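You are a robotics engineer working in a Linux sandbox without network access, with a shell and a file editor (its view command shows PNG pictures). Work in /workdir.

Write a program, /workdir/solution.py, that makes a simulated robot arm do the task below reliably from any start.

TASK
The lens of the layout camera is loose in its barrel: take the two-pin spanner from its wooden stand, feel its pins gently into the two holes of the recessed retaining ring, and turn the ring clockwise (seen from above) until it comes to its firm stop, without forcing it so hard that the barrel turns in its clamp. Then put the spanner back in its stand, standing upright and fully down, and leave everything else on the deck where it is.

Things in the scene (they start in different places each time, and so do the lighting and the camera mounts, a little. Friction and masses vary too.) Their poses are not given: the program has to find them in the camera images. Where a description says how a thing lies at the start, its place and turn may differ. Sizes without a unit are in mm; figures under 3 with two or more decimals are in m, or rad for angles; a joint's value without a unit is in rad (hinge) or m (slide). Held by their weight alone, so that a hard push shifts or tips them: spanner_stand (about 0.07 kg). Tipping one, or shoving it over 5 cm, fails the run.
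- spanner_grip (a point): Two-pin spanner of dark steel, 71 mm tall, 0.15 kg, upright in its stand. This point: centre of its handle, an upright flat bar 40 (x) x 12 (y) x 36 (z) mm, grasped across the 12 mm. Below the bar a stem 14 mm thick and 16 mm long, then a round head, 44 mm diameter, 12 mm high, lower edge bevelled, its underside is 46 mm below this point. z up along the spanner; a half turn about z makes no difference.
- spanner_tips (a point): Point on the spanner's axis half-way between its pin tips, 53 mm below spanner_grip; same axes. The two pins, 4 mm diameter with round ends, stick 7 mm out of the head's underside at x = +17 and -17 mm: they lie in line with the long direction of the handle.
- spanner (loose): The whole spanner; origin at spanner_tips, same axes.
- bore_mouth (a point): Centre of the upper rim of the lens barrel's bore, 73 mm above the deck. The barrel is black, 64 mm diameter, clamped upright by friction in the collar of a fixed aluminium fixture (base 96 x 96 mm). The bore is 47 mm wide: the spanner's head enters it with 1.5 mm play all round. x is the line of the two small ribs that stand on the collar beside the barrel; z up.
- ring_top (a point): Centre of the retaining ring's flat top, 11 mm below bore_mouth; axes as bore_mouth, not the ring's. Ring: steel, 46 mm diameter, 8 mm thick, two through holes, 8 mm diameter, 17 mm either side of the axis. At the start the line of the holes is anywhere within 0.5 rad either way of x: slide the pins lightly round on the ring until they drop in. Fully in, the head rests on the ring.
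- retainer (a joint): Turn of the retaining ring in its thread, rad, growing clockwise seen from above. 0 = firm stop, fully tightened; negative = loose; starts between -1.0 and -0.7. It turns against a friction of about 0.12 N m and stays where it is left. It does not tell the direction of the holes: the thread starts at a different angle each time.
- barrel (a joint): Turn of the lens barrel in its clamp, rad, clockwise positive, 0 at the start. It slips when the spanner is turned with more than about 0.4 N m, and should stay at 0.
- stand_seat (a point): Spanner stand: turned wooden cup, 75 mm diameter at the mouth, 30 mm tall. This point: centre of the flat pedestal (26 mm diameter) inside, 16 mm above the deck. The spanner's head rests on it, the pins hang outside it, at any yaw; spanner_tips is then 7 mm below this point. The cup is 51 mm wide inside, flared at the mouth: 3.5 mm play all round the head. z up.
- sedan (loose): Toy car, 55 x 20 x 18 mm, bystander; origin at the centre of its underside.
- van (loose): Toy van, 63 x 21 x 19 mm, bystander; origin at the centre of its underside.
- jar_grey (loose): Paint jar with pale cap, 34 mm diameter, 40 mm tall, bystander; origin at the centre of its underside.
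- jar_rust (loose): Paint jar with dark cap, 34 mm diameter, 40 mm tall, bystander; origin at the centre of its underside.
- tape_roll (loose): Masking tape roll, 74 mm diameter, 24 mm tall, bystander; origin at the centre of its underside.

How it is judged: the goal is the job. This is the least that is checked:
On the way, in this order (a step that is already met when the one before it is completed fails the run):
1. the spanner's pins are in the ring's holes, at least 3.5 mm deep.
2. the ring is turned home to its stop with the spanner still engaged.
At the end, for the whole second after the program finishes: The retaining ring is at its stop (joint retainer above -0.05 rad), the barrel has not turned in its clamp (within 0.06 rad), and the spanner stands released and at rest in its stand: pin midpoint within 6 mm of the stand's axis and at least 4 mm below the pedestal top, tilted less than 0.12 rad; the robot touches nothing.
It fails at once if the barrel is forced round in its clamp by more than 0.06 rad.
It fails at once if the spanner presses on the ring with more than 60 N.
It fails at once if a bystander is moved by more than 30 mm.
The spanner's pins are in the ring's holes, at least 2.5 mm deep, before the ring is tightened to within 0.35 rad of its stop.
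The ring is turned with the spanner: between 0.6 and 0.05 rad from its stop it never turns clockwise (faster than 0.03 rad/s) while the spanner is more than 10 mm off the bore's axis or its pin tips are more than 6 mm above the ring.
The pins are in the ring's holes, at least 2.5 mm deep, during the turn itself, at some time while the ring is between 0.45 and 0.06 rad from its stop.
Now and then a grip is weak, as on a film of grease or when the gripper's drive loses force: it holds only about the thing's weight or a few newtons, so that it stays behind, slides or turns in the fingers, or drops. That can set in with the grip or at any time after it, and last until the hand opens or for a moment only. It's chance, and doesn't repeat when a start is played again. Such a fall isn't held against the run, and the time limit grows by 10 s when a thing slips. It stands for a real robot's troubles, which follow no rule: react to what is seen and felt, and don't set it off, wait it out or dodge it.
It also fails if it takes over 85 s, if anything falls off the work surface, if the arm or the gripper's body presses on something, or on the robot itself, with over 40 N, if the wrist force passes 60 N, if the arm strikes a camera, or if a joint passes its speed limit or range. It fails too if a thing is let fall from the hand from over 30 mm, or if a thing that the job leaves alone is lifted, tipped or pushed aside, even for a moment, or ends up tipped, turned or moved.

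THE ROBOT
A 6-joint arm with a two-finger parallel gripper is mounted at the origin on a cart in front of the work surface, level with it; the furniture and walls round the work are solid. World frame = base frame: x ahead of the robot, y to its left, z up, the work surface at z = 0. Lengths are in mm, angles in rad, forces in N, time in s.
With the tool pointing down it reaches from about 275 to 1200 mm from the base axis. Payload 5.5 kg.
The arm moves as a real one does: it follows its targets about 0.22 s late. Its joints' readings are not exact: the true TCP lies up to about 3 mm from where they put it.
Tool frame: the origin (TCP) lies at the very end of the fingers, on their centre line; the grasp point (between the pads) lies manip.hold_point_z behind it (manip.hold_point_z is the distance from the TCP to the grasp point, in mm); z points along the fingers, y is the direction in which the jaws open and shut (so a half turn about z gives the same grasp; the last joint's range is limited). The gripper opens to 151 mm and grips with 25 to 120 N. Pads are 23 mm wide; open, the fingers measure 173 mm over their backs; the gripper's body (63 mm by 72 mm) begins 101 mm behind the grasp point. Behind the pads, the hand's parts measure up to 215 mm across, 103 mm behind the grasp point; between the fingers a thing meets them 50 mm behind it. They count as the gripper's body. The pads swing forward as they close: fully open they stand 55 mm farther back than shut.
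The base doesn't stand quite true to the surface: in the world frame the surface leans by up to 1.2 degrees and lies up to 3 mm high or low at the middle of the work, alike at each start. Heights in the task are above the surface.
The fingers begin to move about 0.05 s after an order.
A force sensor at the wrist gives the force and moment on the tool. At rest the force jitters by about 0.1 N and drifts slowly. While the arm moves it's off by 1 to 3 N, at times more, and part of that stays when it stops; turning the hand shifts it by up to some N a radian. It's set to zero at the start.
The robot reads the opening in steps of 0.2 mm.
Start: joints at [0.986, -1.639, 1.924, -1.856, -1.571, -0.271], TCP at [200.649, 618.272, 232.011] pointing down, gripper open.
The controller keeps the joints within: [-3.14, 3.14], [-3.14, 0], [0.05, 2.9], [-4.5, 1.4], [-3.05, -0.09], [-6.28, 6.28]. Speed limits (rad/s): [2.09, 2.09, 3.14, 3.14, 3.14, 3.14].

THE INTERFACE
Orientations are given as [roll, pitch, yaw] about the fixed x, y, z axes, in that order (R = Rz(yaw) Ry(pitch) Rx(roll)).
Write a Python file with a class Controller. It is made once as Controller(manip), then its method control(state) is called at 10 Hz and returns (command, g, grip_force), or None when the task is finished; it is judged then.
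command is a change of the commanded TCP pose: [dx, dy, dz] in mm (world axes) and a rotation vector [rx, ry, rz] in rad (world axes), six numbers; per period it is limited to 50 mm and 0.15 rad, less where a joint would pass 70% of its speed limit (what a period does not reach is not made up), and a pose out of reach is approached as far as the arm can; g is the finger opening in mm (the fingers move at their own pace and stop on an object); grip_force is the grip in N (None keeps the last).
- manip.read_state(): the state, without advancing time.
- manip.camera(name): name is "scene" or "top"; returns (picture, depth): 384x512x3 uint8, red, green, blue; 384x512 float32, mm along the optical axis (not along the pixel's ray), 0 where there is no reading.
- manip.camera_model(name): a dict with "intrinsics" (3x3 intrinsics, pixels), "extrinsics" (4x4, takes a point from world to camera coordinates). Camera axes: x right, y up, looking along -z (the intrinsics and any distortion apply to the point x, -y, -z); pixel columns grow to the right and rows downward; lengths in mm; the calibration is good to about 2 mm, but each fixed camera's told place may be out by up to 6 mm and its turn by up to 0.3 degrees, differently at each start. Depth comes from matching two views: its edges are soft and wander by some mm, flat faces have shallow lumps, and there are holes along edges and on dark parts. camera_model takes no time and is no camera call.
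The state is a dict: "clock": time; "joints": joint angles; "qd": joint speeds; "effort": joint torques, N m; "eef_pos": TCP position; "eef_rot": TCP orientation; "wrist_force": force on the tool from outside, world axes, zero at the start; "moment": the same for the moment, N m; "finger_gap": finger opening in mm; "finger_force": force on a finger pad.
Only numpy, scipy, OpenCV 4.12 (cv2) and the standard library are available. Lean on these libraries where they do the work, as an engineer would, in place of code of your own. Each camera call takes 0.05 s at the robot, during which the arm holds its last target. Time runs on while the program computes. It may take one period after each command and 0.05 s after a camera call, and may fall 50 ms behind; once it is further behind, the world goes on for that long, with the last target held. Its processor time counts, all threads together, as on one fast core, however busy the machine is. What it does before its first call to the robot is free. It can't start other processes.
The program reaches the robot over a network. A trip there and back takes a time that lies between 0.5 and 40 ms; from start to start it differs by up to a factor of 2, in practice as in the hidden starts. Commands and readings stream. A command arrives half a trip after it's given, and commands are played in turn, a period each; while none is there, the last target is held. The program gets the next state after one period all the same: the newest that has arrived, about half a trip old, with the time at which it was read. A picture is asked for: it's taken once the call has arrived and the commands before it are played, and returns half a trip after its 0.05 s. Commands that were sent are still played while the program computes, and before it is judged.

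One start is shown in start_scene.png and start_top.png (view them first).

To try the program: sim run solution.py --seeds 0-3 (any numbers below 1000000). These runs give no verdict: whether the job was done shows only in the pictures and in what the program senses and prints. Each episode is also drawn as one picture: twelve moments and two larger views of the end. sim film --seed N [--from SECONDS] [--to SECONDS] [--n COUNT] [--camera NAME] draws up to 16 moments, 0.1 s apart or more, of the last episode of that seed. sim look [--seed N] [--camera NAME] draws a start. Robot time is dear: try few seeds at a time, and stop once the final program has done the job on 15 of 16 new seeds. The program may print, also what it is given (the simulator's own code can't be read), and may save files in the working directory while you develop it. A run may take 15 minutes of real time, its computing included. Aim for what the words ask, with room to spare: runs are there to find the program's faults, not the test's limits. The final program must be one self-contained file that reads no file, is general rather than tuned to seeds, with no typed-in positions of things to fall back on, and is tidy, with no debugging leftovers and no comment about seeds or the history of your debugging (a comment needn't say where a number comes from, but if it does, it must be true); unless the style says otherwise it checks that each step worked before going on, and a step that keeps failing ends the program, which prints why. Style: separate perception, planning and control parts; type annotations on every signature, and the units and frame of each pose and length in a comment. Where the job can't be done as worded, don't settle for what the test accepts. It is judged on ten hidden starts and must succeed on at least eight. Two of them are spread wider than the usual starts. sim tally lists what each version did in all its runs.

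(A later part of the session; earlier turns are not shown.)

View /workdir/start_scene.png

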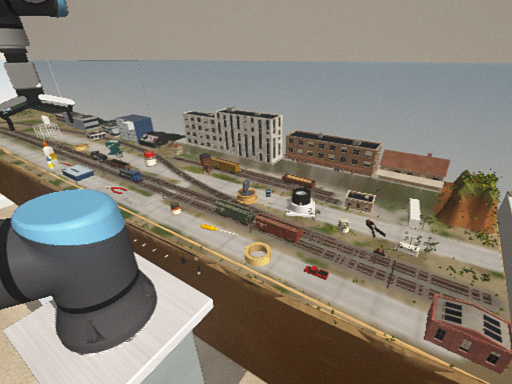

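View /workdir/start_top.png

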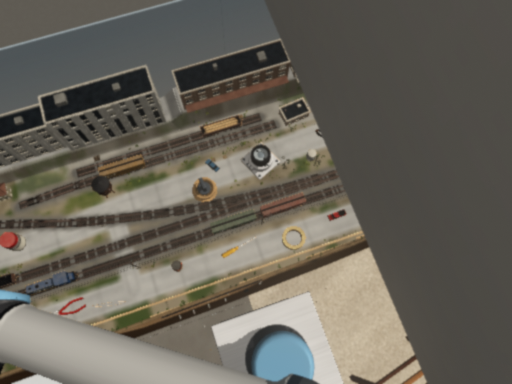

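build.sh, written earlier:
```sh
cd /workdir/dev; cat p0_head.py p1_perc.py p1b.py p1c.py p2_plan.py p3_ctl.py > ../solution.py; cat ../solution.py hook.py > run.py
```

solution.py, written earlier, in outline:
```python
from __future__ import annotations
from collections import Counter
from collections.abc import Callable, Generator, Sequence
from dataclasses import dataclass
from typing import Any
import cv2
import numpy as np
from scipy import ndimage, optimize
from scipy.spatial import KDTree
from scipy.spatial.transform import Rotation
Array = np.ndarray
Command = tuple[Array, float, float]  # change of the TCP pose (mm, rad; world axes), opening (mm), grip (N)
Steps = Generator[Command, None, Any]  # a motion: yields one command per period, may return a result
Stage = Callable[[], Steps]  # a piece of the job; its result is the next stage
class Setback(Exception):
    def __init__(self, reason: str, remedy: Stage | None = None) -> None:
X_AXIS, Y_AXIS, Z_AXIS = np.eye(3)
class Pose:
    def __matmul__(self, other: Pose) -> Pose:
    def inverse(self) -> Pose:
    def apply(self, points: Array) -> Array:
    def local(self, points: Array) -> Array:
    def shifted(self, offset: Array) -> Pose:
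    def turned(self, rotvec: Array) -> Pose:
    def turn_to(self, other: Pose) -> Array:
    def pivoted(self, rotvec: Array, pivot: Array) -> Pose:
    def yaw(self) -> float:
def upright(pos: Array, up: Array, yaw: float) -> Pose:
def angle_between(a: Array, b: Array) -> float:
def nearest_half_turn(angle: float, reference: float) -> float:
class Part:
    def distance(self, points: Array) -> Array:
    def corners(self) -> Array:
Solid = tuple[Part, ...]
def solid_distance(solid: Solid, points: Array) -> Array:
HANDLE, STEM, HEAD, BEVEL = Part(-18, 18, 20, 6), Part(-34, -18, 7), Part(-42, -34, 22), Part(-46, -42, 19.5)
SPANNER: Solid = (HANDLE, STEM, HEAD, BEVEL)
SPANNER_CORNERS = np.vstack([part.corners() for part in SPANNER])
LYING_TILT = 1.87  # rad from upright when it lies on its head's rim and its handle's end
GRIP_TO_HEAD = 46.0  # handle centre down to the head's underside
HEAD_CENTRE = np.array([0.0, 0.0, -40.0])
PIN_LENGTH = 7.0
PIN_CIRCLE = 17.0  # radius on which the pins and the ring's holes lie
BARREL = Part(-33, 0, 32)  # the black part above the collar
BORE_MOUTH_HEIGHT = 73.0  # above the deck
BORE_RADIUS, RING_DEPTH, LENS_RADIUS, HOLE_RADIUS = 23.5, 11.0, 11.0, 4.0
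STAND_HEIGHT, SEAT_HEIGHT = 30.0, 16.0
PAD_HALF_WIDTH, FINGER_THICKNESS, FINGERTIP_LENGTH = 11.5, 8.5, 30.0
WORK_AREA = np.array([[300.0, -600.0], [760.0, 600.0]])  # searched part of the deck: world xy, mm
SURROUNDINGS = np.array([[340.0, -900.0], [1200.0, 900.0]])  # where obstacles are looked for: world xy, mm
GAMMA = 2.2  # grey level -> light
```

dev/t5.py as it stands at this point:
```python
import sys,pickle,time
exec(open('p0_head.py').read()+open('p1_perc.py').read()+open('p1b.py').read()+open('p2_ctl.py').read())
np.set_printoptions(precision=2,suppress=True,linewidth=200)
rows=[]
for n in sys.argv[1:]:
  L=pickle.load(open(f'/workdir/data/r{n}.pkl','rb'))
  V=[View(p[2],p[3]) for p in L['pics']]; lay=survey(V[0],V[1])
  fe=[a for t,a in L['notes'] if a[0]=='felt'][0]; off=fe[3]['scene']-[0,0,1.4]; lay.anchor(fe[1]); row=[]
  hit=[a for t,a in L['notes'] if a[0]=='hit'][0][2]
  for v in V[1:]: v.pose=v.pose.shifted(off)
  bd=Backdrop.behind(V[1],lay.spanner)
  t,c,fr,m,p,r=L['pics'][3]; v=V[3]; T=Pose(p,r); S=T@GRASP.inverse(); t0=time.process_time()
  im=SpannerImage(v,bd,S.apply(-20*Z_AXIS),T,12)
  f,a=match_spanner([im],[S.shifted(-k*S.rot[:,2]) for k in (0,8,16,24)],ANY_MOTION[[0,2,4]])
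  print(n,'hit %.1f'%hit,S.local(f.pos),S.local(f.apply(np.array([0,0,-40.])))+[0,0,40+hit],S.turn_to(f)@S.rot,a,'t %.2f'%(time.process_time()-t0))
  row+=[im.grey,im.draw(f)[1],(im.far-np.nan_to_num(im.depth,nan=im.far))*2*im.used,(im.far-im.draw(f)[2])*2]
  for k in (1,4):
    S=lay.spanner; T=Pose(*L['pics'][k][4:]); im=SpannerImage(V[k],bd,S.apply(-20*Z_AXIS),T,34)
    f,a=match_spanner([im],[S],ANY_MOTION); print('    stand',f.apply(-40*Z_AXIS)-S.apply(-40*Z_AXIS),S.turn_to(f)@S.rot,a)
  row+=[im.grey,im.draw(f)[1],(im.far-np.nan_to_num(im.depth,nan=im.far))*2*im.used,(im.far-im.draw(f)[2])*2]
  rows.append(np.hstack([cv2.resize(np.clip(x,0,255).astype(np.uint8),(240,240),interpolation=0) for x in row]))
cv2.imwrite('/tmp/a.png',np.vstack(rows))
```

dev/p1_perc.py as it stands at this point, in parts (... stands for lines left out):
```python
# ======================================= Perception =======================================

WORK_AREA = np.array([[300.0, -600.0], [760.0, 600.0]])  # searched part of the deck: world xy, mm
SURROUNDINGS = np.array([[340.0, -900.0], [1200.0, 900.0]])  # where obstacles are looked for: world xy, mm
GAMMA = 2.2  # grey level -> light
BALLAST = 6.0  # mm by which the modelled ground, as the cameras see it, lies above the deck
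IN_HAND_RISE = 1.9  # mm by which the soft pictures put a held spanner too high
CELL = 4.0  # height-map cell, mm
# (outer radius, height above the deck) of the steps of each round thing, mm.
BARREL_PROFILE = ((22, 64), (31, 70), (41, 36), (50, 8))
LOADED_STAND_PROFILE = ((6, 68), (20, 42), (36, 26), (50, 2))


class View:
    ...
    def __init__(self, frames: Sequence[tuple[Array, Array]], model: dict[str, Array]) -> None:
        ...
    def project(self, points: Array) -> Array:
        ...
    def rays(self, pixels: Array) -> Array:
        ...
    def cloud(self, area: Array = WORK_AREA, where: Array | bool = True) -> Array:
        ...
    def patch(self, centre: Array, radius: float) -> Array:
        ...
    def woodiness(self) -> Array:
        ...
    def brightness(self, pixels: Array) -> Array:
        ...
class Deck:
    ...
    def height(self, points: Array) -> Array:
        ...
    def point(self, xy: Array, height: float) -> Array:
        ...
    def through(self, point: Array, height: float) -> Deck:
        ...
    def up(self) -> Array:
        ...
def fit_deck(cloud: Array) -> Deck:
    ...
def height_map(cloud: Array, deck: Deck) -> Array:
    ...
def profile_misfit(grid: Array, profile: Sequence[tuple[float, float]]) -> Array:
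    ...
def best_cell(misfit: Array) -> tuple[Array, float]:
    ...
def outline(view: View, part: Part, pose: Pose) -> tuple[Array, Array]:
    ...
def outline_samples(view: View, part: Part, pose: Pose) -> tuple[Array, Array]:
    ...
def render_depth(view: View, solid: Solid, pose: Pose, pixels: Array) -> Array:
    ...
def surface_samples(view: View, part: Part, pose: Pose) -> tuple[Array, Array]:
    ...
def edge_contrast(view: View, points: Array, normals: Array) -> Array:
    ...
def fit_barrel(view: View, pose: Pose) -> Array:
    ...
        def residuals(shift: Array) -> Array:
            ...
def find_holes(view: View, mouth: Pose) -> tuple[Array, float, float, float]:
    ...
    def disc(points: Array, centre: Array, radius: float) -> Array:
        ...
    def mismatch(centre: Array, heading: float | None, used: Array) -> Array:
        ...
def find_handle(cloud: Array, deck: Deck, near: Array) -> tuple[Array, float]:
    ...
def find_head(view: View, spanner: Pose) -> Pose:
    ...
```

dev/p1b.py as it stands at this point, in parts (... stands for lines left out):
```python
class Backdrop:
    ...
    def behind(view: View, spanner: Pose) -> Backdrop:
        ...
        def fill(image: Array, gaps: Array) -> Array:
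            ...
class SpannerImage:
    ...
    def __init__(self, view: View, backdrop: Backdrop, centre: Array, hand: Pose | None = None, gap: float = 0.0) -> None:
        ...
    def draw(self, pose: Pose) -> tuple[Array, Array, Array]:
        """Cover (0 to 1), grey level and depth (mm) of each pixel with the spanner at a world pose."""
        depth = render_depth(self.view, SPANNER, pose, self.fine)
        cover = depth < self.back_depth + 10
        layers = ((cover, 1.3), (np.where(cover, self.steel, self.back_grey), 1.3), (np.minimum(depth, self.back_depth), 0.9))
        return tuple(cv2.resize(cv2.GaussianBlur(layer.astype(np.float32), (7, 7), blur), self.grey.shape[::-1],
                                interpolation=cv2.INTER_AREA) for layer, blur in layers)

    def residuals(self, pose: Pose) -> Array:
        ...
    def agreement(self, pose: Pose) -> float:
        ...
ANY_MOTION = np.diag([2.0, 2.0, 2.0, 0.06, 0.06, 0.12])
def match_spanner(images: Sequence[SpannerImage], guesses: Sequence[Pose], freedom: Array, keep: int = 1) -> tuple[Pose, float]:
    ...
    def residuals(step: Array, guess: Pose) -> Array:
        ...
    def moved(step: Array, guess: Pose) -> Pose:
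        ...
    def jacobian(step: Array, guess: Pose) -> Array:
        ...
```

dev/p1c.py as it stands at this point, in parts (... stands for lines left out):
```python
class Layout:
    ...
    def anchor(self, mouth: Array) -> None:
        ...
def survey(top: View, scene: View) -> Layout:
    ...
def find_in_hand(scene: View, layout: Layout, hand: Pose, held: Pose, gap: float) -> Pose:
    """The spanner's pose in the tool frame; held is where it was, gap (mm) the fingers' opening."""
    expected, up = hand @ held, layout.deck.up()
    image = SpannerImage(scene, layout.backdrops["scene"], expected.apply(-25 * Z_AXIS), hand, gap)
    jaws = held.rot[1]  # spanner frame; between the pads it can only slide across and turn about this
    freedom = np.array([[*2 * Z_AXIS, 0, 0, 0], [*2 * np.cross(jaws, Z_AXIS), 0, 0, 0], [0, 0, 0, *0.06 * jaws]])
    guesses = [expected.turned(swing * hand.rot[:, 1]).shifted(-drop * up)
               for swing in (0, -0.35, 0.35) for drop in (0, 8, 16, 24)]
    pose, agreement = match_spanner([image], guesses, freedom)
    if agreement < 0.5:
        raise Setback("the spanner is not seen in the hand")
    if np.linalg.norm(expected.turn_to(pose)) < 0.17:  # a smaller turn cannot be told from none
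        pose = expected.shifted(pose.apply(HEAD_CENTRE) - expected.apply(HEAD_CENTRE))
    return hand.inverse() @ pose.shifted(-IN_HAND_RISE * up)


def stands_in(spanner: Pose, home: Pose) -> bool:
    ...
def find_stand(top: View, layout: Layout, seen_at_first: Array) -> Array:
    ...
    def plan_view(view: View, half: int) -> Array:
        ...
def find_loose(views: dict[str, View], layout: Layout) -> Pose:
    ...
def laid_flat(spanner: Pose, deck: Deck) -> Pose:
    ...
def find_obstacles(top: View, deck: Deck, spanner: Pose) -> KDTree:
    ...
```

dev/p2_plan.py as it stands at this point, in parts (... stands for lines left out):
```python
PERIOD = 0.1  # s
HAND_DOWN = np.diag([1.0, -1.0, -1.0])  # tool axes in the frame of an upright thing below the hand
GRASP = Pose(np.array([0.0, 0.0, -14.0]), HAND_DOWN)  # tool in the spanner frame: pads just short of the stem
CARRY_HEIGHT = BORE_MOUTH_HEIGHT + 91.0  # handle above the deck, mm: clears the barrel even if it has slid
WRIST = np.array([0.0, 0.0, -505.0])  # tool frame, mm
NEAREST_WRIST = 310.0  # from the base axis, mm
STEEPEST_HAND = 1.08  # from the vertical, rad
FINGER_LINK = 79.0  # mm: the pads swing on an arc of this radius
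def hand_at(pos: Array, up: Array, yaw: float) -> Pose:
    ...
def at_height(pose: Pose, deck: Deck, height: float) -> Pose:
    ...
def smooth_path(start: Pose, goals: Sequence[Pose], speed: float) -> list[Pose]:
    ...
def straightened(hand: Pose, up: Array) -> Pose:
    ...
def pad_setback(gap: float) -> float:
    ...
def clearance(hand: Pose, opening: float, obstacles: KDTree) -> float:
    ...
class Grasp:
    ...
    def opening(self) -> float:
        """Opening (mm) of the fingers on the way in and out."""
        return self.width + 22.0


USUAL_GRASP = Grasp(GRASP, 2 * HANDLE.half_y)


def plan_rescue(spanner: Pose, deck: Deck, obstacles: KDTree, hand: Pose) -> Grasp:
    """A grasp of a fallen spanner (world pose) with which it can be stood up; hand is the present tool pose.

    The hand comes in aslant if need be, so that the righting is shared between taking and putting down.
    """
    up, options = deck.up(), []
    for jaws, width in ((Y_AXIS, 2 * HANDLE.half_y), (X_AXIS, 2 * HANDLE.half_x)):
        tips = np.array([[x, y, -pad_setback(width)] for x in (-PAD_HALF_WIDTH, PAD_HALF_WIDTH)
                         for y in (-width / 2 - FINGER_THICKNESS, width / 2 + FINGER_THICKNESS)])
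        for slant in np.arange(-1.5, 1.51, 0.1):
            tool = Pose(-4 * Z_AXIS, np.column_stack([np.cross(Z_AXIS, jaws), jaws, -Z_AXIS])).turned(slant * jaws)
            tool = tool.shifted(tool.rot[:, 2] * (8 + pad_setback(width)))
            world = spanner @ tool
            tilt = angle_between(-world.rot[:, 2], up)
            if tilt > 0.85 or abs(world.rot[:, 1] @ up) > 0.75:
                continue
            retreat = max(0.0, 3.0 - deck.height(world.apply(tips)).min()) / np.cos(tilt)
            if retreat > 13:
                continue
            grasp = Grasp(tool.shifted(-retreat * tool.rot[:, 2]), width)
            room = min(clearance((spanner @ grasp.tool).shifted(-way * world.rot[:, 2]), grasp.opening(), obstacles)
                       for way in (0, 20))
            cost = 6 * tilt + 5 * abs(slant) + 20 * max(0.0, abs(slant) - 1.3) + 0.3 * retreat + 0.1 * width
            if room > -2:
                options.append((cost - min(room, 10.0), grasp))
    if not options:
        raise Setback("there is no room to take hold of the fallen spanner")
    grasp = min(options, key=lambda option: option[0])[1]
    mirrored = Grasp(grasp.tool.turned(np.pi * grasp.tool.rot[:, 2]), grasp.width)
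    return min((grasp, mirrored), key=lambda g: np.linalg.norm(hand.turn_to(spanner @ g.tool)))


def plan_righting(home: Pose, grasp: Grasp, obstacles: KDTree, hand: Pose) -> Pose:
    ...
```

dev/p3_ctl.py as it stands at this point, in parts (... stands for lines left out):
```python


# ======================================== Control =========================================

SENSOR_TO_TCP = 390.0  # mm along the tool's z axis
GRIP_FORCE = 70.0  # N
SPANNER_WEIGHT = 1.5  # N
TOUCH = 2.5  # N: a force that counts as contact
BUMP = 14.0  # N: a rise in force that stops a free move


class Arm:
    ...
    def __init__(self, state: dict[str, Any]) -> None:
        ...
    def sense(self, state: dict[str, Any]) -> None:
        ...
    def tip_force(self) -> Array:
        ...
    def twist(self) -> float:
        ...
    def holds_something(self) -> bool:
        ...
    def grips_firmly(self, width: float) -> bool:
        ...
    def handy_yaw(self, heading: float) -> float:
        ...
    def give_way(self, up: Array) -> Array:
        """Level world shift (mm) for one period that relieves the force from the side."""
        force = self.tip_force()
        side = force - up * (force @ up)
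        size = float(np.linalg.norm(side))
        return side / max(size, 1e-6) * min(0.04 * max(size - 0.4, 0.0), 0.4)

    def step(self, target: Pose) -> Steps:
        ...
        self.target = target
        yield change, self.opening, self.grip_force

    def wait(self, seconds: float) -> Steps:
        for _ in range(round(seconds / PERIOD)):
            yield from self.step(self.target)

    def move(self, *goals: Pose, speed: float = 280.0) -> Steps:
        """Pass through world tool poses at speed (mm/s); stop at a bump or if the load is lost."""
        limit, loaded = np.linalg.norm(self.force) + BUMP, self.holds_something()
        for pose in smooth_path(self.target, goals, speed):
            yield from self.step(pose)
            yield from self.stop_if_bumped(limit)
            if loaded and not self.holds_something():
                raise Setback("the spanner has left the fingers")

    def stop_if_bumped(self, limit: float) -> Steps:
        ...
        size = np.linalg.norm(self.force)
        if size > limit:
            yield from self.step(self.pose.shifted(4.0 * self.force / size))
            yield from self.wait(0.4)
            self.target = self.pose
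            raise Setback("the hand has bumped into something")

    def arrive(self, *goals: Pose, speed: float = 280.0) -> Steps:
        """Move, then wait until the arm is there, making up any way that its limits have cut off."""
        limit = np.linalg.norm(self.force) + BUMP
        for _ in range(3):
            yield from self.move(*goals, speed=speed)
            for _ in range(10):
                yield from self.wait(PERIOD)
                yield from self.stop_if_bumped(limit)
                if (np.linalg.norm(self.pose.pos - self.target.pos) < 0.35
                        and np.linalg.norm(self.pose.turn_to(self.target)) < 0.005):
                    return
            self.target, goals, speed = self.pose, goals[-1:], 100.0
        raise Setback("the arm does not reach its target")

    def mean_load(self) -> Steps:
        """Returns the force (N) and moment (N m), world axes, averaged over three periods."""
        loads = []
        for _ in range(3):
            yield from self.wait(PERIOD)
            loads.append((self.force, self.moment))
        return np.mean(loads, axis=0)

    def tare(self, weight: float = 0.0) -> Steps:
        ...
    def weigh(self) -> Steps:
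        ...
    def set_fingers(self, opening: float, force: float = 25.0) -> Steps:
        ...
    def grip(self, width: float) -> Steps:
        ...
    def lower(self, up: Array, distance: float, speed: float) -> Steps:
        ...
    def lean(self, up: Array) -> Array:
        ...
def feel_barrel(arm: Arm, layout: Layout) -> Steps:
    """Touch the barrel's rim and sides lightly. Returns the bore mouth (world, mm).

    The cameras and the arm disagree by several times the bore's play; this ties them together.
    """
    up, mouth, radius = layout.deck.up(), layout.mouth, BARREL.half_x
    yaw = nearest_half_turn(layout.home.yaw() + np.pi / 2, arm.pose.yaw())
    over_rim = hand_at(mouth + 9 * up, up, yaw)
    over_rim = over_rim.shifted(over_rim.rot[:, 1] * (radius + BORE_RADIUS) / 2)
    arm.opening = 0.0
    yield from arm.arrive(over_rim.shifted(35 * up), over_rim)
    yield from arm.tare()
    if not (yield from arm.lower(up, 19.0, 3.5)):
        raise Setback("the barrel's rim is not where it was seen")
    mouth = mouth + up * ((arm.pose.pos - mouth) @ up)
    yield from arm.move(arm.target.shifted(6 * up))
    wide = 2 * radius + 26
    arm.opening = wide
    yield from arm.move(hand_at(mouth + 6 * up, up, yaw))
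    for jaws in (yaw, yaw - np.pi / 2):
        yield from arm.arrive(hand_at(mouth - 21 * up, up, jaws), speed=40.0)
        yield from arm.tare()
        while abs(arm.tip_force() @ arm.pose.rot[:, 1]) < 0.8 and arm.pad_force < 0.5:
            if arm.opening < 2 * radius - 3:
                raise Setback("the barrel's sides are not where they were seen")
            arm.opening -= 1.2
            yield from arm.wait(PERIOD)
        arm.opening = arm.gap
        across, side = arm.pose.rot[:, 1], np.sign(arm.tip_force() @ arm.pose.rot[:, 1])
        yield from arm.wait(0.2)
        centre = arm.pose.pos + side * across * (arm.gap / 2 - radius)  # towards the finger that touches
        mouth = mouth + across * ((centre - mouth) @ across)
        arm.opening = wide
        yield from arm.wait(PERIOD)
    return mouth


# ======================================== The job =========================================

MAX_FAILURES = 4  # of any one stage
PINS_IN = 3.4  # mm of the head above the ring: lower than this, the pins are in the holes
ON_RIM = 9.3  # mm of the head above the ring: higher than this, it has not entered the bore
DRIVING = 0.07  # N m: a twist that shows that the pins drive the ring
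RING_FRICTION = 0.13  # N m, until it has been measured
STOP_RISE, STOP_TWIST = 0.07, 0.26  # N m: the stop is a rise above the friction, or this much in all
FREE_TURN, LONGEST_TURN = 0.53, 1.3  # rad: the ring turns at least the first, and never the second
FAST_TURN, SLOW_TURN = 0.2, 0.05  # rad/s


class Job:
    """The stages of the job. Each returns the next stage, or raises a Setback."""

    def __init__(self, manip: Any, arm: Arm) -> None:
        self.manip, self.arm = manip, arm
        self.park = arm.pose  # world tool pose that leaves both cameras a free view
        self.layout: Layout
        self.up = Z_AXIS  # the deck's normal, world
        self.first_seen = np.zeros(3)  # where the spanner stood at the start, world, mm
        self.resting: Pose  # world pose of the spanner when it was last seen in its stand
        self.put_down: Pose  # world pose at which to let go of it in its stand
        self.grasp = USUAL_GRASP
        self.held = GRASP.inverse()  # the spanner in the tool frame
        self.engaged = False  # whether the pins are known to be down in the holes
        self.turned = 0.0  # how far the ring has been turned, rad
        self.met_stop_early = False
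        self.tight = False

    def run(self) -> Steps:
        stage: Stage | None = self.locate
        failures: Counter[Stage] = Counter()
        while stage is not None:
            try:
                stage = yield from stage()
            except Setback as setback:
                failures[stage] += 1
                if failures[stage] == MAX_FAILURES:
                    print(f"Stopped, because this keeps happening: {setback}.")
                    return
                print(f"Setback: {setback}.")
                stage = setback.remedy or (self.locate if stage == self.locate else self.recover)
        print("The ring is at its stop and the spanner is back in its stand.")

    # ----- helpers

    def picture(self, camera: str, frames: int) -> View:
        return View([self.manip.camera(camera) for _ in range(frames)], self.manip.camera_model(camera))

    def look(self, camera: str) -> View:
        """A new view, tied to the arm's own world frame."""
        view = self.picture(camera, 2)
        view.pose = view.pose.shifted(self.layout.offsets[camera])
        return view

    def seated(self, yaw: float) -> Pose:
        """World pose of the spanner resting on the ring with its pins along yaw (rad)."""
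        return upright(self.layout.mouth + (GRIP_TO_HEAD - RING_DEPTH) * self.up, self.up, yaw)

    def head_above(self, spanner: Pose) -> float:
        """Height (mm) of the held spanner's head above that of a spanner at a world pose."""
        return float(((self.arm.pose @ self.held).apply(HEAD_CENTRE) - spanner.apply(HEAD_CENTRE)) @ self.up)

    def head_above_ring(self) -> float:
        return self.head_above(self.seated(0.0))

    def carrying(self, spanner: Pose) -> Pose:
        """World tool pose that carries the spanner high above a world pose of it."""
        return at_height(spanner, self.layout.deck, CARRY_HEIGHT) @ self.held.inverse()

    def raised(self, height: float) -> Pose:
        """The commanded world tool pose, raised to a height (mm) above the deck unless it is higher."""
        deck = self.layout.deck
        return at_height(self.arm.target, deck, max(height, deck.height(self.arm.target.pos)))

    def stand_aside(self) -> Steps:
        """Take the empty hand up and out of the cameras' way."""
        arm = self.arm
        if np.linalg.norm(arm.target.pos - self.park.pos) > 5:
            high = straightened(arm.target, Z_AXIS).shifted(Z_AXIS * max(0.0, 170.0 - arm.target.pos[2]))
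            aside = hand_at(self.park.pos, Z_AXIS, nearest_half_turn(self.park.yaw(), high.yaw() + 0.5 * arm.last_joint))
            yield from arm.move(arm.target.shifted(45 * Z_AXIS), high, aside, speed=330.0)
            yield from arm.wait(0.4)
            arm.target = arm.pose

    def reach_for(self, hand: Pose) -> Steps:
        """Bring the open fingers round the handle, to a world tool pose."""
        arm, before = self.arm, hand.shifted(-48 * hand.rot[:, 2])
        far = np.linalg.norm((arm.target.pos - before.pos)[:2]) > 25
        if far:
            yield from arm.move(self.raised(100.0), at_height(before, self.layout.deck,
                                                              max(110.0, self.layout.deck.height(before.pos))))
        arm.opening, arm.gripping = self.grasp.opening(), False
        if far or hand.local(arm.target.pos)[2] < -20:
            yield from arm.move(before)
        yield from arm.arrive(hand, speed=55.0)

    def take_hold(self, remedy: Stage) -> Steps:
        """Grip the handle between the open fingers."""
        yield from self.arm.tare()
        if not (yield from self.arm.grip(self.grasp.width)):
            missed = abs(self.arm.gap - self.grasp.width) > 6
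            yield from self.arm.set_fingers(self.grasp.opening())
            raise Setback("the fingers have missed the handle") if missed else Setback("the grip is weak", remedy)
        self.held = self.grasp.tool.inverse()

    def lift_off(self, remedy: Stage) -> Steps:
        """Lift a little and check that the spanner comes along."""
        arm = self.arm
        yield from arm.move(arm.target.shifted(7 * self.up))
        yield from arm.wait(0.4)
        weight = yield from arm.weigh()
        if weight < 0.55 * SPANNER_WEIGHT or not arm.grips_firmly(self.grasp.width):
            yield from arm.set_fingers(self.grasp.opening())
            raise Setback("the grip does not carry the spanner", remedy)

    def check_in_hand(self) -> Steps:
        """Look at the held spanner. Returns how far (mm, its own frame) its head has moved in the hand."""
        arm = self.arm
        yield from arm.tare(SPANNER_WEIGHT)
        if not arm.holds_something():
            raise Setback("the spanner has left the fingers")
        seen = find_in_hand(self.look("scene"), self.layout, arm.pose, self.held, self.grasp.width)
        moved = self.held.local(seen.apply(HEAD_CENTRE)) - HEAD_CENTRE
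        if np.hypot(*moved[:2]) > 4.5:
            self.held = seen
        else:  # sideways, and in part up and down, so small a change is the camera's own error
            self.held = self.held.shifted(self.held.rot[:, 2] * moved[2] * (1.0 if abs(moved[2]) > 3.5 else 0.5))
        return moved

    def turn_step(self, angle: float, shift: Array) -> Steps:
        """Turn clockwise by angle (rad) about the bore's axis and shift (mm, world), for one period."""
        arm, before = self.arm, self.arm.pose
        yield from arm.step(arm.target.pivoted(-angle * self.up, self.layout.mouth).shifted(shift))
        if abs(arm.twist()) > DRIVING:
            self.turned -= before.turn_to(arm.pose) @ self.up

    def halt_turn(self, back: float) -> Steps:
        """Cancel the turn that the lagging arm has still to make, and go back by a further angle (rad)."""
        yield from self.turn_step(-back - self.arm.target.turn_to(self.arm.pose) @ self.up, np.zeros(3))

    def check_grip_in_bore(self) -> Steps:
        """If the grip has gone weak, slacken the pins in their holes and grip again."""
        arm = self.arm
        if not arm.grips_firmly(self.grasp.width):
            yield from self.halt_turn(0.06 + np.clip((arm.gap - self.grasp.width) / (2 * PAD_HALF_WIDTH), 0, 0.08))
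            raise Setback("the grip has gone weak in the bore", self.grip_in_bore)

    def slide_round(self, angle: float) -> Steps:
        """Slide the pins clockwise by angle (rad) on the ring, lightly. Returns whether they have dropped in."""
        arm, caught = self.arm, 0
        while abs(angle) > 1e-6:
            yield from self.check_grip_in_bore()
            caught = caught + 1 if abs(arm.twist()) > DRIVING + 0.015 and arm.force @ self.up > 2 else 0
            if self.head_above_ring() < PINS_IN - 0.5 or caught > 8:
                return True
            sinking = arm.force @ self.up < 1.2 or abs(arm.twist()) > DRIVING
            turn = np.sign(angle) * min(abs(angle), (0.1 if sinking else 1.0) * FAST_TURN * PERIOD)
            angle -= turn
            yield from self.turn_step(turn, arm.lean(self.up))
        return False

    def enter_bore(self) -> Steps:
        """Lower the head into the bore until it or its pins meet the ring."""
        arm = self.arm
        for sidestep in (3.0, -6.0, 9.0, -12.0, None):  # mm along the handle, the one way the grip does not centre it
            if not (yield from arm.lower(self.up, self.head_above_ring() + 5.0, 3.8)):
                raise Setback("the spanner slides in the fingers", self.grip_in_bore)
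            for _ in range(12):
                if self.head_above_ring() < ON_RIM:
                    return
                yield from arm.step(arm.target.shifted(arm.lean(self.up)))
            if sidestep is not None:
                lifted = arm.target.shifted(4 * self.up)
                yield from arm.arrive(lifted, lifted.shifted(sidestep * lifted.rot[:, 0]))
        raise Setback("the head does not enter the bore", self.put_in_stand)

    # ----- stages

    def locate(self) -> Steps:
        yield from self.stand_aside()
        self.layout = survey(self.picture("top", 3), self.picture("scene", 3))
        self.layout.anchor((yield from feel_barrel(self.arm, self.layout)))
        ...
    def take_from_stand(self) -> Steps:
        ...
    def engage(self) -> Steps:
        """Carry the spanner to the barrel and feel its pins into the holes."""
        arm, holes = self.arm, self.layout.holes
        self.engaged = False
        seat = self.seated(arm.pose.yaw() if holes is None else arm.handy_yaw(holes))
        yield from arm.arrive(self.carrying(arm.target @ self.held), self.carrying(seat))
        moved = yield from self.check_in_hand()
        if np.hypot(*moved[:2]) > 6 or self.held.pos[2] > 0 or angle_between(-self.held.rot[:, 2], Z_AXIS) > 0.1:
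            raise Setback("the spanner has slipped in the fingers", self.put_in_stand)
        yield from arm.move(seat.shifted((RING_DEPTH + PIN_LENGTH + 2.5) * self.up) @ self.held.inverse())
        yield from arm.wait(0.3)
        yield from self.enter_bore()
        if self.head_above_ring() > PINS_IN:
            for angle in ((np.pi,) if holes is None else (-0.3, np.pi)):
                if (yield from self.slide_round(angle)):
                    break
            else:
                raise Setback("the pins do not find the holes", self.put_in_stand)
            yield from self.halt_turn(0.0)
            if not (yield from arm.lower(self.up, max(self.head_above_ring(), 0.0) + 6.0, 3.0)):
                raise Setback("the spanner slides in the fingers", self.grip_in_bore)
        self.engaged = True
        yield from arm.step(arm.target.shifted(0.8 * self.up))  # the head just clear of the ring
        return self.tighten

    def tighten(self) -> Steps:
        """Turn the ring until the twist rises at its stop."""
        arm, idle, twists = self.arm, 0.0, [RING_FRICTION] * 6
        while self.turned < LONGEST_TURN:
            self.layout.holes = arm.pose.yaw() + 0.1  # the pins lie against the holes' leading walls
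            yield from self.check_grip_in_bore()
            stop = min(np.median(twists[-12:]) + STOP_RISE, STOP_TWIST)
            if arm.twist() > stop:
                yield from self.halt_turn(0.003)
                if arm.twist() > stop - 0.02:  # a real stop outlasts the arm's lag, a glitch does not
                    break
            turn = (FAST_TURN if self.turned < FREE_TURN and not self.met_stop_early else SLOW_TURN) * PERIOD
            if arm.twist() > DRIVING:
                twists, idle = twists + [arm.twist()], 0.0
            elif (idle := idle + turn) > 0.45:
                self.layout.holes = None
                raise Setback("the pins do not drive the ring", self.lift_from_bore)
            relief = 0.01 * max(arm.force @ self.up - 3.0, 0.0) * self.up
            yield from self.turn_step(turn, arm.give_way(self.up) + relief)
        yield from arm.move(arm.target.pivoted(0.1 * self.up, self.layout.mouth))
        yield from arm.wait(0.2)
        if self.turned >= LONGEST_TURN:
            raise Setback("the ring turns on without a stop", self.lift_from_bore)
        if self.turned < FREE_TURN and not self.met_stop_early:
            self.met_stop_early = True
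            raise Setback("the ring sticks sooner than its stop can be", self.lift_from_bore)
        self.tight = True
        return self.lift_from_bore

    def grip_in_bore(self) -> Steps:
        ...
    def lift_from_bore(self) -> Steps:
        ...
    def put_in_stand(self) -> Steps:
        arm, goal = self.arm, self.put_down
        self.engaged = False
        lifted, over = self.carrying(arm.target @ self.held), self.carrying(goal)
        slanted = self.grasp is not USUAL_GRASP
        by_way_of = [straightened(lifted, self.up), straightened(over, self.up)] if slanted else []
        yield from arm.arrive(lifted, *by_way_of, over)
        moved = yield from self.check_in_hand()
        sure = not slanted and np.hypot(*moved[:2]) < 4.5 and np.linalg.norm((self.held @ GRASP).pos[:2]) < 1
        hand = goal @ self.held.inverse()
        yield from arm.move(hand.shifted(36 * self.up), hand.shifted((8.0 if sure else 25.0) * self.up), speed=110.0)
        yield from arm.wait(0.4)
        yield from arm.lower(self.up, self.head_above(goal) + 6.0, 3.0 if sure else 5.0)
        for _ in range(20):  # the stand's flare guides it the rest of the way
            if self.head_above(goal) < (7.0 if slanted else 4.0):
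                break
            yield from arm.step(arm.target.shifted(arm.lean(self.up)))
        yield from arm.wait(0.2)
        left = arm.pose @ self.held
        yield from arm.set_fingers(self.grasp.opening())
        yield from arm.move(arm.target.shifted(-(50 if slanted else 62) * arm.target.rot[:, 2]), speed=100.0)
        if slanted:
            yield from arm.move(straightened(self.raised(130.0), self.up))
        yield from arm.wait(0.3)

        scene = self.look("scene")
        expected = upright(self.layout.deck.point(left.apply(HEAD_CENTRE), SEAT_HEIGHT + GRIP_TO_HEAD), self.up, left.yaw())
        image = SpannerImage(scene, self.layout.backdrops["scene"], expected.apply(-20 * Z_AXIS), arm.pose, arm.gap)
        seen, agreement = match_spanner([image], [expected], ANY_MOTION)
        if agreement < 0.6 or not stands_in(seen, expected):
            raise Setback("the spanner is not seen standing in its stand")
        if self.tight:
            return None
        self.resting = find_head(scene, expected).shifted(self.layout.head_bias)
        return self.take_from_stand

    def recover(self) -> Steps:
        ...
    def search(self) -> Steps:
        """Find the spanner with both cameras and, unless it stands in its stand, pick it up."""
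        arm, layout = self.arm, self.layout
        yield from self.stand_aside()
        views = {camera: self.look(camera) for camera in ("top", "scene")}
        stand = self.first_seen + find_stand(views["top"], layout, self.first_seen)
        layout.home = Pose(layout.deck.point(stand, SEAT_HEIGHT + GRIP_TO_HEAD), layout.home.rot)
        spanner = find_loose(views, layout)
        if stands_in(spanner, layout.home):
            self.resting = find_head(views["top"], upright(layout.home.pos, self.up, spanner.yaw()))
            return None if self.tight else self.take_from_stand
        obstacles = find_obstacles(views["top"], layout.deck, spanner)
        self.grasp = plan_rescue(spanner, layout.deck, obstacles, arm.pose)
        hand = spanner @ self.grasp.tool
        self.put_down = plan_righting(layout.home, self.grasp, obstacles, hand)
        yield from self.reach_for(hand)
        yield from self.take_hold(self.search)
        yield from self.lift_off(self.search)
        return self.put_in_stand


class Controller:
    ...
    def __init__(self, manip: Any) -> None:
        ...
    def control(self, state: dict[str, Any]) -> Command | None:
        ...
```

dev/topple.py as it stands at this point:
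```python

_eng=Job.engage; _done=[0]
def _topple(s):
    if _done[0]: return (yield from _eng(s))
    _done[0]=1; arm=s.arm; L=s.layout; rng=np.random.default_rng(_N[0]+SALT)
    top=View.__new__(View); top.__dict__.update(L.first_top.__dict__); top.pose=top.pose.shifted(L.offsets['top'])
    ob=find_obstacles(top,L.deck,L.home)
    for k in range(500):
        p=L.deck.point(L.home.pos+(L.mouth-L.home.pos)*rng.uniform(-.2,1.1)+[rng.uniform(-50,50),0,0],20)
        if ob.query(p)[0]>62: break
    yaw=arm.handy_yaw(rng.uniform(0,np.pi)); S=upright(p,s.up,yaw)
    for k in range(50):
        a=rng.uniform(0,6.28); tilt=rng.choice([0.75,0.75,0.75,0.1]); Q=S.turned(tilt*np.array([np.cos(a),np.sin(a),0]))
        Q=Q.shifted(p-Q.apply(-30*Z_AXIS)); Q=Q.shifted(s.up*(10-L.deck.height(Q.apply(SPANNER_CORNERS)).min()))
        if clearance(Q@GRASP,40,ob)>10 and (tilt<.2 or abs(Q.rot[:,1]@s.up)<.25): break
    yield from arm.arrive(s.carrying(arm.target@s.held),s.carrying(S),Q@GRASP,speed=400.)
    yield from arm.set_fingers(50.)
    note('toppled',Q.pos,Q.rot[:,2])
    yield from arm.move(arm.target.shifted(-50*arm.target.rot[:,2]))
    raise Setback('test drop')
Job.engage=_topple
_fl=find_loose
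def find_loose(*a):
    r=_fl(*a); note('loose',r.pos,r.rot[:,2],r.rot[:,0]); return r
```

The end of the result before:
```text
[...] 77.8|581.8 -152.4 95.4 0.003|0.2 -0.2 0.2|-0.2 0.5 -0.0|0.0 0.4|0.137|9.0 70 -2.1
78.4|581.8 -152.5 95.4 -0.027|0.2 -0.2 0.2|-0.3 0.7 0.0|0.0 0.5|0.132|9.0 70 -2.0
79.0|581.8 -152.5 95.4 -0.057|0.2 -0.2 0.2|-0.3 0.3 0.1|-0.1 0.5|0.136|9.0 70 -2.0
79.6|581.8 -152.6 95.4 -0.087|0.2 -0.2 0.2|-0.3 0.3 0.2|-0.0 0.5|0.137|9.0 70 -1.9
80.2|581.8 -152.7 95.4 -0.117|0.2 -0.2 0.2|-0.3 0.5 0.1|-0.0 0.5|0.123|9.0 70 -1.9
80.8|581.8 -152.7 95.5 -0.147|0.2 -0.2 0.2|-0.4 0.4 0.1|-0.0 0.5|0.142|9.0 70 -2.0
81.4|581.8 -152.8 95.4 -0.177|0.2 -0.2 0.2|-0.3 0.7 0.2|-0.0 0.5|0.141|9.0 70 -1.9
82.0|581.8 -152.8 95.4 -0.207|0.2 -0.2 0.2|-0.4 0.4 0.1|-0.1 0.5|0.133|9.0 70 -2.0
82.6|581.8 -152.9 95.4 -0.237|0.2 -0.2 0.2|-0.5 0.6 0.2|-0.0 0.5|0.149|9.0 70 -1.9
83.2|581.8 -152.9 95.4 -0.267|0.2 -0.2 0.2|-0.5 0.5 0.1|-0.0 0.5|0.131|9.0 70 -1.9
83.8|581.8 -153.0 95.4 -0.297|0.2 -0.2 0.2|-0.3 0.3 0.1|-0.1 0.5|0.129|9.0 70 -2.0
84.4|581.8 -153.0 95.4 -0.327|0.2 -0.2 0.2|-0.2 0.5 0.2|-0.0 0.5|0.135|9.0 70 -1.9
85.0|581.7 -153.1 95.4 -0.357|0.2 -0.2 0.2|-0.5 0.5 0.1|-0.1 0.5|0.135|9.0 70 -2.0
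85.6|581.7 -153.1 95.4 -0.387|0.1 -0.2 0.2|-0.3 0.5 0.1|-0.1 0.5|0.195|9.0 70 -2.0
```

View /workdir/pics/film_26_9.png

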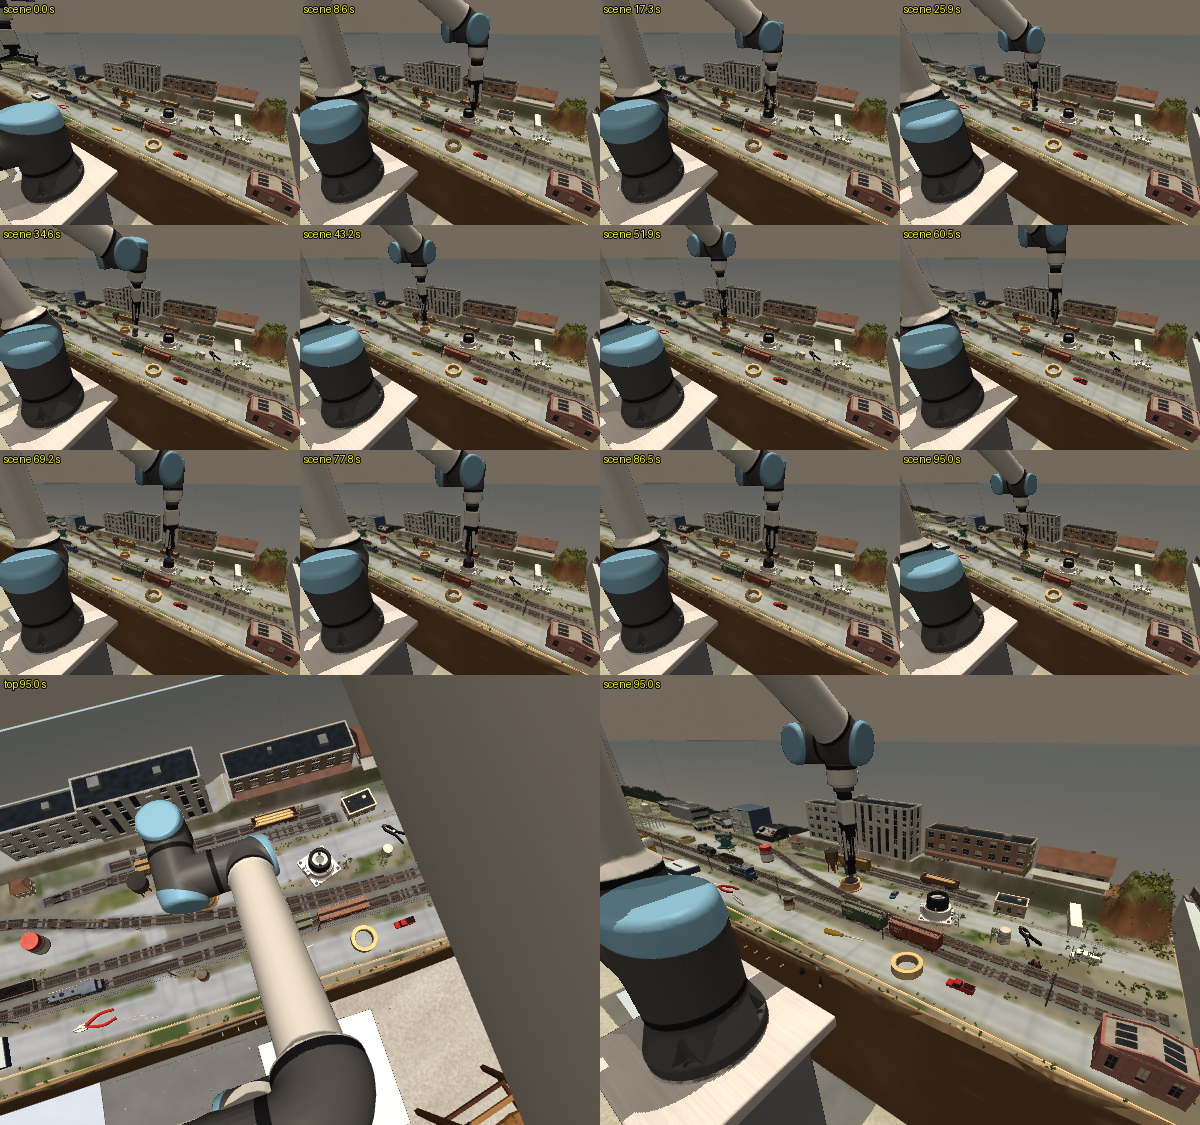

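```bash
cd /workdir/dev; cat > t7.py <<'E'
import sys,pickle; sys.path.insert(0,'..')
import solution; from solution import *
np.set_printoptions(precision=1,suppress=True,linewidth=200)
R=[]
for n,ks in ((135177,(2,3)),(121164,(2,3)),(77365,(2,3)),(149700,(2,3)),(89649,(6,7)),(132367,(6,7))):
  P=lambda k:pickle.load(open(f'../data/p{n}_{k}.pkl','rb'))
  L=pickle.load(open(f'../data/r{n}.pkl','rb')); lay=survey(View(*P(0)[2:4]),View(*P(1)[2:4]))
  lay.anchor([a for t,a in L['notes'] if a[0]=='locate'][0][1])
  for k in ks:
    p=P(k); v=View(*p[2:4]); v.pose=v.pose.shifted(lay.offsets['scene']); T=Pose(*p[4:]); S=T@GRASP.inverse()
    out=[]
    for bias in (0,3):
        v.depth=v.depth-bias
        im=SpannerImage(v,lay.backdrops['scene'],S.apply(-25*Z_AXIS),T,12)
        f,a=match_spanner([im],[S],ANY_MOTION[:3]); d=f.pos-S.pos; los=S.pos-v.pose.pos; los[2]=0; los/=np.linalg.norm(los)
        g,_=match_spanner([im],[S],ANY_MOTION[[0,2,4]])
        out+=[d@los,np.cross(los,d)[2],d[2],*(S.local(g.apply(HEAD_CENTRE))-HEAD_CENTRE)[[0,2]],10*S.turn_to(g)@S.rot[:,1]]
    print(n,k,'%.2f'%(S.rot[:,0]@los),np.array(out[:6]),np.array(out[6:]),round(a,2)); R.append(out)
print(np.mean(R,0),np.std(R,0))
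E
OMP_NUM_THREADS=1 python3 t7.py
```

```text
135177 2 1.00 [ 1.7 -1.8 -0.4  1.7 -1.1  0.9] [-0.3 -1.9  1.  -1.7  0.7  1.1] 0.82
135177 3 0.25 [ 2.6 -0.6 -0.3 -0.2  0.7  0.4] [ 0.6 -0.7  0.5 -0.2  0.7  0.4] 0.86
121164 2 0.51 [ 1.5 -1.1 -1.2  0.1 -0.6  0.6] [ 0.4 -1.2 -0.8 -0.1 -0.7  0.6] 0.75
121164 3 0.88 [ 2.2 -1.8  0.9  1.5  0.2  1.7] [-0.  -1.7  1.7 -0.1  0.6  1.9] 0.87
77365 2 0.74 [ 2.3 -1.1  1.1  0.1  1.2  0.8] [-0.5 -0.9  2.  -0.2  1.2  0.9] 0.92
77365 3 -0.10 [ 6.  -0.7  0.1  0.8  2.3 -0.1] [ 1.6 -0.5  1.7  1.7  2.6 -0.2] 0.91
149700 2 0.80 [ 2.4 -1.6  0.   0.2  0.4  1.3] [ 1.  -1.6  0.6  0.3  0.4  1.3] 0.91
149700 3 0.91 [ 3.5 -1.7 -0.8  0.7 -0.4  1.5] [ 1.5 -2.2 -0.   0.5 -0.1  1.2] 0.94
89649 6 0.95 [ 0.4 -1.6 -2.5 -5.  -0.   0.7] [-2.  -1.1 -1.6 -5.9  0.4  0.7] 0.87
89649 7 0.28 [ 3.8 -0.4  1.9 -1.1  3.3  0.7] [-0.2 -0.4  3.3 -1.1  3.4  0.8] 0.82
132367 6 0.82 [ 1.8 -3.1 -0.7  3.4 -0.9  0.9] [ 0.9 -3.1  0.5  3.3 -1.1  1. ] 0.94
132367 7 0.75 [ 3.3 -3.8 -0.4  4.4 -0.9  0.8] [ 1.4 -3.7  0.2  3.  -0.5  0.5] 0.96
[ 2.6 -1.6 -0.2  0.6  0.3  0.9  0.4 -1.6  0.8 -0.   0.6  0.8] [1.4 1.  1.1 2.2 1.3 0.5 1.  1.  1.3 2.3 1.2 0.5]
```

```bash
cd /workdir/dev; python3 - <<'E'
def sub(f,*pairs):
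    s=open(f).read()
    for a,b in pairs:
        assert s.count(a)==1,(f,a,s.count(a))
        s=s.replace(a,b)
    open(f,'w').write(s)
sub('p1_perc.py',("CELL = 4.0","SOFT_DEPTH = 2.5  # mm by which the soft depth readings put a small thing too far away\nCELL = 4.0"))
sub('p1b.py',("depth = render_depth(self.view, SPANNER, pose, self.fine)","depth = render_depth(self.view, SPANNER, pose, self.fine) + SOFT_DEPTH"))
sub('p1c.py',("""    jaws = held.rot[1]  # spanner frame; between the pads it can only slide across and turn about this
    freedom = np.array([[*2 * Z_AXIS, 0, 0, 0], [*2 * np.cross(jaws, Z_AXIS), 0, 0, 0], [0, 0, 0, *0.06 * jaws]])
""","""    # Between the pads it can only slide and swing. A small swing cannot be told from a slide.
    slides = np.array([[*2 * Z_AXIS, 0, 0, 0], [*2 * np.cross(held.rot[1], Z_AXIS), 0, 0, 0]])
"""),("for swing in (0, -0.35, 0.35) for drop in (0, 8, 16, 24)]","for swing in (0, -0.4, 0.4, -0.8, 0.8) for drop in (0, 8, 16, 24)]"),
("match_spanner([image], guesses, freedom)","match_spanner([image], guesses, slides, keep=3)"),
("""    if np.linalg.norm(expected.turn_to(pose)) < 0.17:  # a smaller turn cannot be told from none
        pose = expected.shifted(pose.apply(HEAD_CENTRE) - expected.apply(HEAD_CENTRE))
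""",""))
sub('p2_plan.py',("""        return self.width + 22.0
""","""        return self.width + 22.0

    def is_square(self) -> bool:
        \"\"\"Whether it holds the handle by its flats, straight from above, so that it can do the job.\"\"\"
        return self.width == 2 * HANDLE.half_y and angle_between(-self.tool.rot[:, 2], Z_AXIS) < 0.05
"""),("+ 0.3 * retreat + 0.1 * width","+ 0.3 * retreat - 4 * grasp.is_square()"))
s=open('p3_ctl.py').read()
def between(s,a,b,new):
    i=s.index(a); j=s.index(b,i); return s[:i]+new+s[j:]
s=between(s,"    def arrive(","    def mean_load",'''    def arrive(self, *goals: Pose, speed: float = TRAVEL_SPEED) -> Steps:
        """Move, then wait until the arm is there, making up any way that its limits have cut off."""
        limit = np.linalg.norm(self.force) + BUMP
        yield from self.move(*goals, speed=speed)
        goal, ordered = self.target, 0
        for tick in range(40):
            before = self.pose
            yield from self.wait(PERIOD)
            yield from self.stop_if_bumped(limit)
            if np.linalg.norm(self.pose.pos - goal.pos) < 0.4 and np.linalg.norm(self.pose.turn_to(goal)) < 0.005:
                return
            if tick > ordered + 3 and np.linalg.norm(self.pose.pos - before.pos) < 0.08:
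                self.target, ordered = self.pose, tick
                yield from self.move(goal, speed=100.0)
        raise Setback("the arm does not reach its target")

''')
s=between(s,"    for jaws in (yaw,","        centre = arm.pose.pos",'''    for jaws in (yaw, yaw - np.pi / 2):
        yield from arm.move(hand_at(mouth - 21 * up, up, jaws), speed=45.0)
        yield from arm.wait(0.2)
        across, side = arm.target.rot[:, 1], 0.0
        while abs(side) < 0.8:
            if arm.opening < 2 * radius - 4:
                raise Setback("the barrel's sides are not where they were seen")
            arm.opening, before = arm.opening - 1.4, arm.tip_force() @ across
            yield from arm.wait(PERIOD)
            side = arm.tip_force() @ across - before if arm.pad_force > 0.2 else 0.0
        arm.opening = arm.gap
        yield from arm.wait(0.2)
''')
s=s.replace("centre = arm.pose.pos + side * across","centre = arm.pose.pos + np.sign(side) * across")
s=between(s,"    def reach_for(","    def take_hold",'''    def reach_for(self, hand: Pose) -> Steps:
        """Bring the open fingers round the handle, to a world tool pose."""
        arm, deck, before = self.arm, self.layout.deck, hand.shifted(-46 * hand.rot[:, 2])
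        if np.linalg.norm((arm.target.pos - before.pos)[:2]) > 25:
            yield from arm.move(self.raised(100.0), at_height(before, deck, max(96.0, deck.height(before.pos))))
        arm.opening, arm.gripping = self.grasp.opening(), False
        way_in = [before] if hand.local(arm.target.pos)[2] < -20 else []
        yield from arm.arrive(*way_in, hand, speed=70.0)

''')
s=between(s,"    def enter_bore(","    # ----- stages",'''    def press_down(self, seat: Pose, enough: float) -> Steps:
        """Lean the spanner down past bevel or flare until it sticks, or is within enough (mm) of a world pose."""
        arm, trail = self.arm, []
        while self.head_above(seat) > enough and len(trail) < 60:
            trail.append(arm.pose.pos)
            if len(trail) > 7 and np.linalg.norm(trail[-1] - trail[-6]) < 0.15:
                return
            yield from arm.step(arm.target.shifted(arm.lean(self.up)))

    def land_on_ring(self) -> Steps:
        """Lower the spanner in the bore until something holds it up."""
        if not (yield from self.arm.lower(self.up, max(self.head_above_ring(), 0.0) + 5.0, 3.8)):
            raise Setback("the spanner slides in the fingers", self.grip_in_bore)

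    def enter_bore(self) -> Steps:
        """Lower the head into the bore until it or its pins rest on the ring."""
        arm = self.arm
        for sidestep in (3.0, -6.0, 9.0, -12.0, None):  # mm along the handle, the one way the grip does not centre it
            yield from self.land_on_ring()
            if self.head_above_ring() > PINS_IN:
                yield from self.press_down(self.seated(0.0), PINS_IN)
                if self.head_above_ring() <= PINS_IN:
                    yield from self.land_on_ring()
            if self.head_above_ring() < ON_RIM:
                return
            if sidestep is not None:
                lifted = arm.target.shifted(3 * self.up)
                yield from arm.arrive(lifted, lifted.shifted(sidestep * lifted.rot[:, 0]))
        raise Setback("the head does not enter the bore", self.put_in_stand)

''')
s=between(s,"        slanted = self.grasp is not","        left = arm.pose",'''        slanted = not self.grasp.is_square()
        by_way_of = [straightened(lifted, self.up), straightened(over, self.up)] if slanted else []
        yield from arm.arrive(lifted, *by_way_of, over)
        yield from self.check_in_hand()
        # Held as it was taken, it goes back the way it came; if not, it may meet the stand's flare.
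        as_taken = self.grasp is USUAL_GRASP and np.linalg.norm((self.held @ GRASP).pos[:2]) < 1
        yield from arm.move(goal.shifted((6.5 if as_taken else 21.0) * self.up) @ self.held.inverse(), speed=110.0)
        yield from arm.wait(0.4)
        if as_taken or not (yield from arm.lower(self.up, 15.0, 10.0)):
            yield from arm.lower(self.up, self.head_above(goal) + 5.0, 3.5)
        yield from self.press_down(goal, 7.0 if slanted else 4.0)
        yield from arm.wait(PERIOD)
''')
open('p3_ctl.py','w').write(s)
sub('p3_ctl.py',
("def move(self, *goals: Pose, speed: float = 280.0)","def move(self, *goals: Pose, speed: float = TRAVEL_SPEED)"),
("GRIP_FORCE = 70.0","TRAVEL_SPEED = 320.0  # mm/s, mean\nGRIP_FORCE = 70.0"),
("min(0.04 * max","min(0.06 * max"),
("high, aside, speed=330.0)","high, aside)"),
("""            if not (yield from arm.lower(self.up, max(self.head_above_ring(), 0.0) + 6.0, 3.0)):
                raise Setback("the spanner slides in the fingers", self.grip_in_bore)
""","            yield from self.land_on_ring()\n"),
("""STOP_RISE, STOP_TWIST = 0.07, 0.26  # N m: the stop is a rise above the friction, or this much in all""",
"""STOP_RISE, FIRM_RISE = 0.04, 0.075  # N m above the friction: the turn is halted, the stop is certain
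MOST_FRICTION = 0.2  # N m"""),
("FREE_TURN, LONGEST_TURN = 0.53","FREE_TURN, LONGEST_TURN = 0.56"),
("""            stop = min(np.median(twists[-12:]) + STOP_RISE, STOP_TWIST)
            if arm.twist() > stop:
                yield from self.halt_turn(0.003)
                if arm.twist() > stop - 0.02:  # a real stop outlasts the arm's lag, a glitch does not
                    break
""","""            friction = min(np.median(twists[-15:]), MOST_FRICTION)
            if arm.twist() > friction + STOP_RISE:
                yield from self.halt_turn(0.0)
                if arm.twist() > friction + FIRM_RISE:  # against the stop it goes on rising as the arm coasts
                    break
"""),
("""        arm = self.arm
        yield from arm.set_fingers(self.grasp.opening() - 6)""","""        arm, self.grasp = self.arm, USUAL_GRASP
        yield from arm.set_fingers(self.grasp.opening() - 6)"""),
("""        yield from self.lift_off(self.search)
        return self.put_in_stand""","""        yield from self.lift_off(self.search)
        return self.engage if self.grasp.is_square() and not self.tight else self.put_in_stand"""),
("yield from arm.arrive(self.carrying(arm.target @ self.held), self.carrying(seat))","yield from arm.arrive(self.carrying(arm.target @ self.held), self.carrying(seat))"),
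("        if np.hypot(*moved[:2]) > 6 or","        if np.hypot(*moved[:2]) > 8 or"),
)
sub('topple.py',("tilt=rng.choice([0.75,0.75,0.75,0.1])","tilt=TILT"),("for k in range(50):","for k in range(200):"))
s=open('build.sh').read().replace('echo "SALT=${1:-0}"','echo "SALT=${1:-0}; TILT=${2:-0.8}"'); open('build.sh','w').write(s)
E
sh build.sh; cd ..; sim run dev/run_topple.py --seeds 12-13
```

```text
seed 12: stopped at 29.22 s: the force at the wrist passed 60 N (29.22 s, 0.41 s of it while the program computed)
  peaks (forces smoothed over 0.04 s; joint_speed as a share of its limit): {'wrist_N': 60.61, 'joint_speed': 0.56}
  printed:
    log 92379
    14.1 locate [ 584.12 -118.95   73.03] {'top': array([-0.14, -2.05,  4.81]), 'scene': array([-2.17, -0.46,  2.94])} [614.81  68.34  63.9 ] 2.37
    19.1 weight 1.928
    19.1 take_from_stand [614.81  68.34  63.9 ]
    22.4 !! the hand has bumped into something
    Setback: the hand has bumped into something.
    24.8 check_in_hand [ 2.72  0.36 -2.33] [  0.     0.   -12.83]
    27.6 check_in_hand [1.24 0.   0.81] [  0.     0.   -13.24]
seed 13: stopped at 85.00 s: out of time (85.0 s, 2.25 s of it while the program computed)
  peaks (forces smoothed over 0.04 s; joint_speed as a share of its limit): {'wrist_N': 12.92, 'joint_speed': 0.49}
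  printed:
    log 109542
    16.3 locate [ 613.   -209.06   72.92] {'top': array([-2.3 , -1.97, -3.28]), 'scene': array([ 4.77,  0.04, -3.41])} [596.48  41.96  63.05] 2.395
    21.5 weight 1.974
    21.5 take_from_stand [596.48  41.96  63.05]
    25.1 toppled [566.1  -60.57  55.79] [-0.14  0.7   0.7 ]
    25.7 !! test drop
    Setback: test drop.
    29.7 loose [561.93 -30.01  22.56] [-0.13  0.99  0.  ] [ 0.31  0.04 -0.95]
    29.7 stands_in [-20.11 114.32   0.73] 1.572
    37.8 weight 1.995
    37.8 search [1.   0.   0.02] 12 [ 7.33  0.   -7.73] [ 0.89  0.   -0.45]
    41.9 check_in_hand [ 1.39 -0.   -0.5 ] [-3.34  0.   -9.93]
    50.1 stands_in [ 6.36 -4.67  1.72] 0.276
    50.1 !! the spanner is not seen standing in its stand
    Setback: the spanner is not seen standing in its stand.
    53.6 loose [597.87  43.88  62.57] [-0. -0.  1.] [-0.02 -1.   -0.  ]
    53.6 stands_in [ 0.34 -1.93 -0.51] 0.021
    53.6 search [0. 0. 0.] 12 [ 7.33  0.   -7.73] [ 0.89  0.   -0.45]
    61.2 weight 1.991
    61.2 take_from_stand [595.04  43.82  63.03]
    64.0 check_in_hand [-0.    0.   -1.82] [  0.     0.   -13.09]
    70.9 enter_bore -0.404
    77.9 tighten 0.757 peak 0.229
    78.9 weight 1.421
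    81.5 check_in_hand [0.55 0.   0.13] [  0.     0.   -13.16]
seed 12 drawn, picture: /workdir/pics/film_28_12.png
seed 13 drawn, picture: /workdir/pics/film_28_13.png
2 run
```

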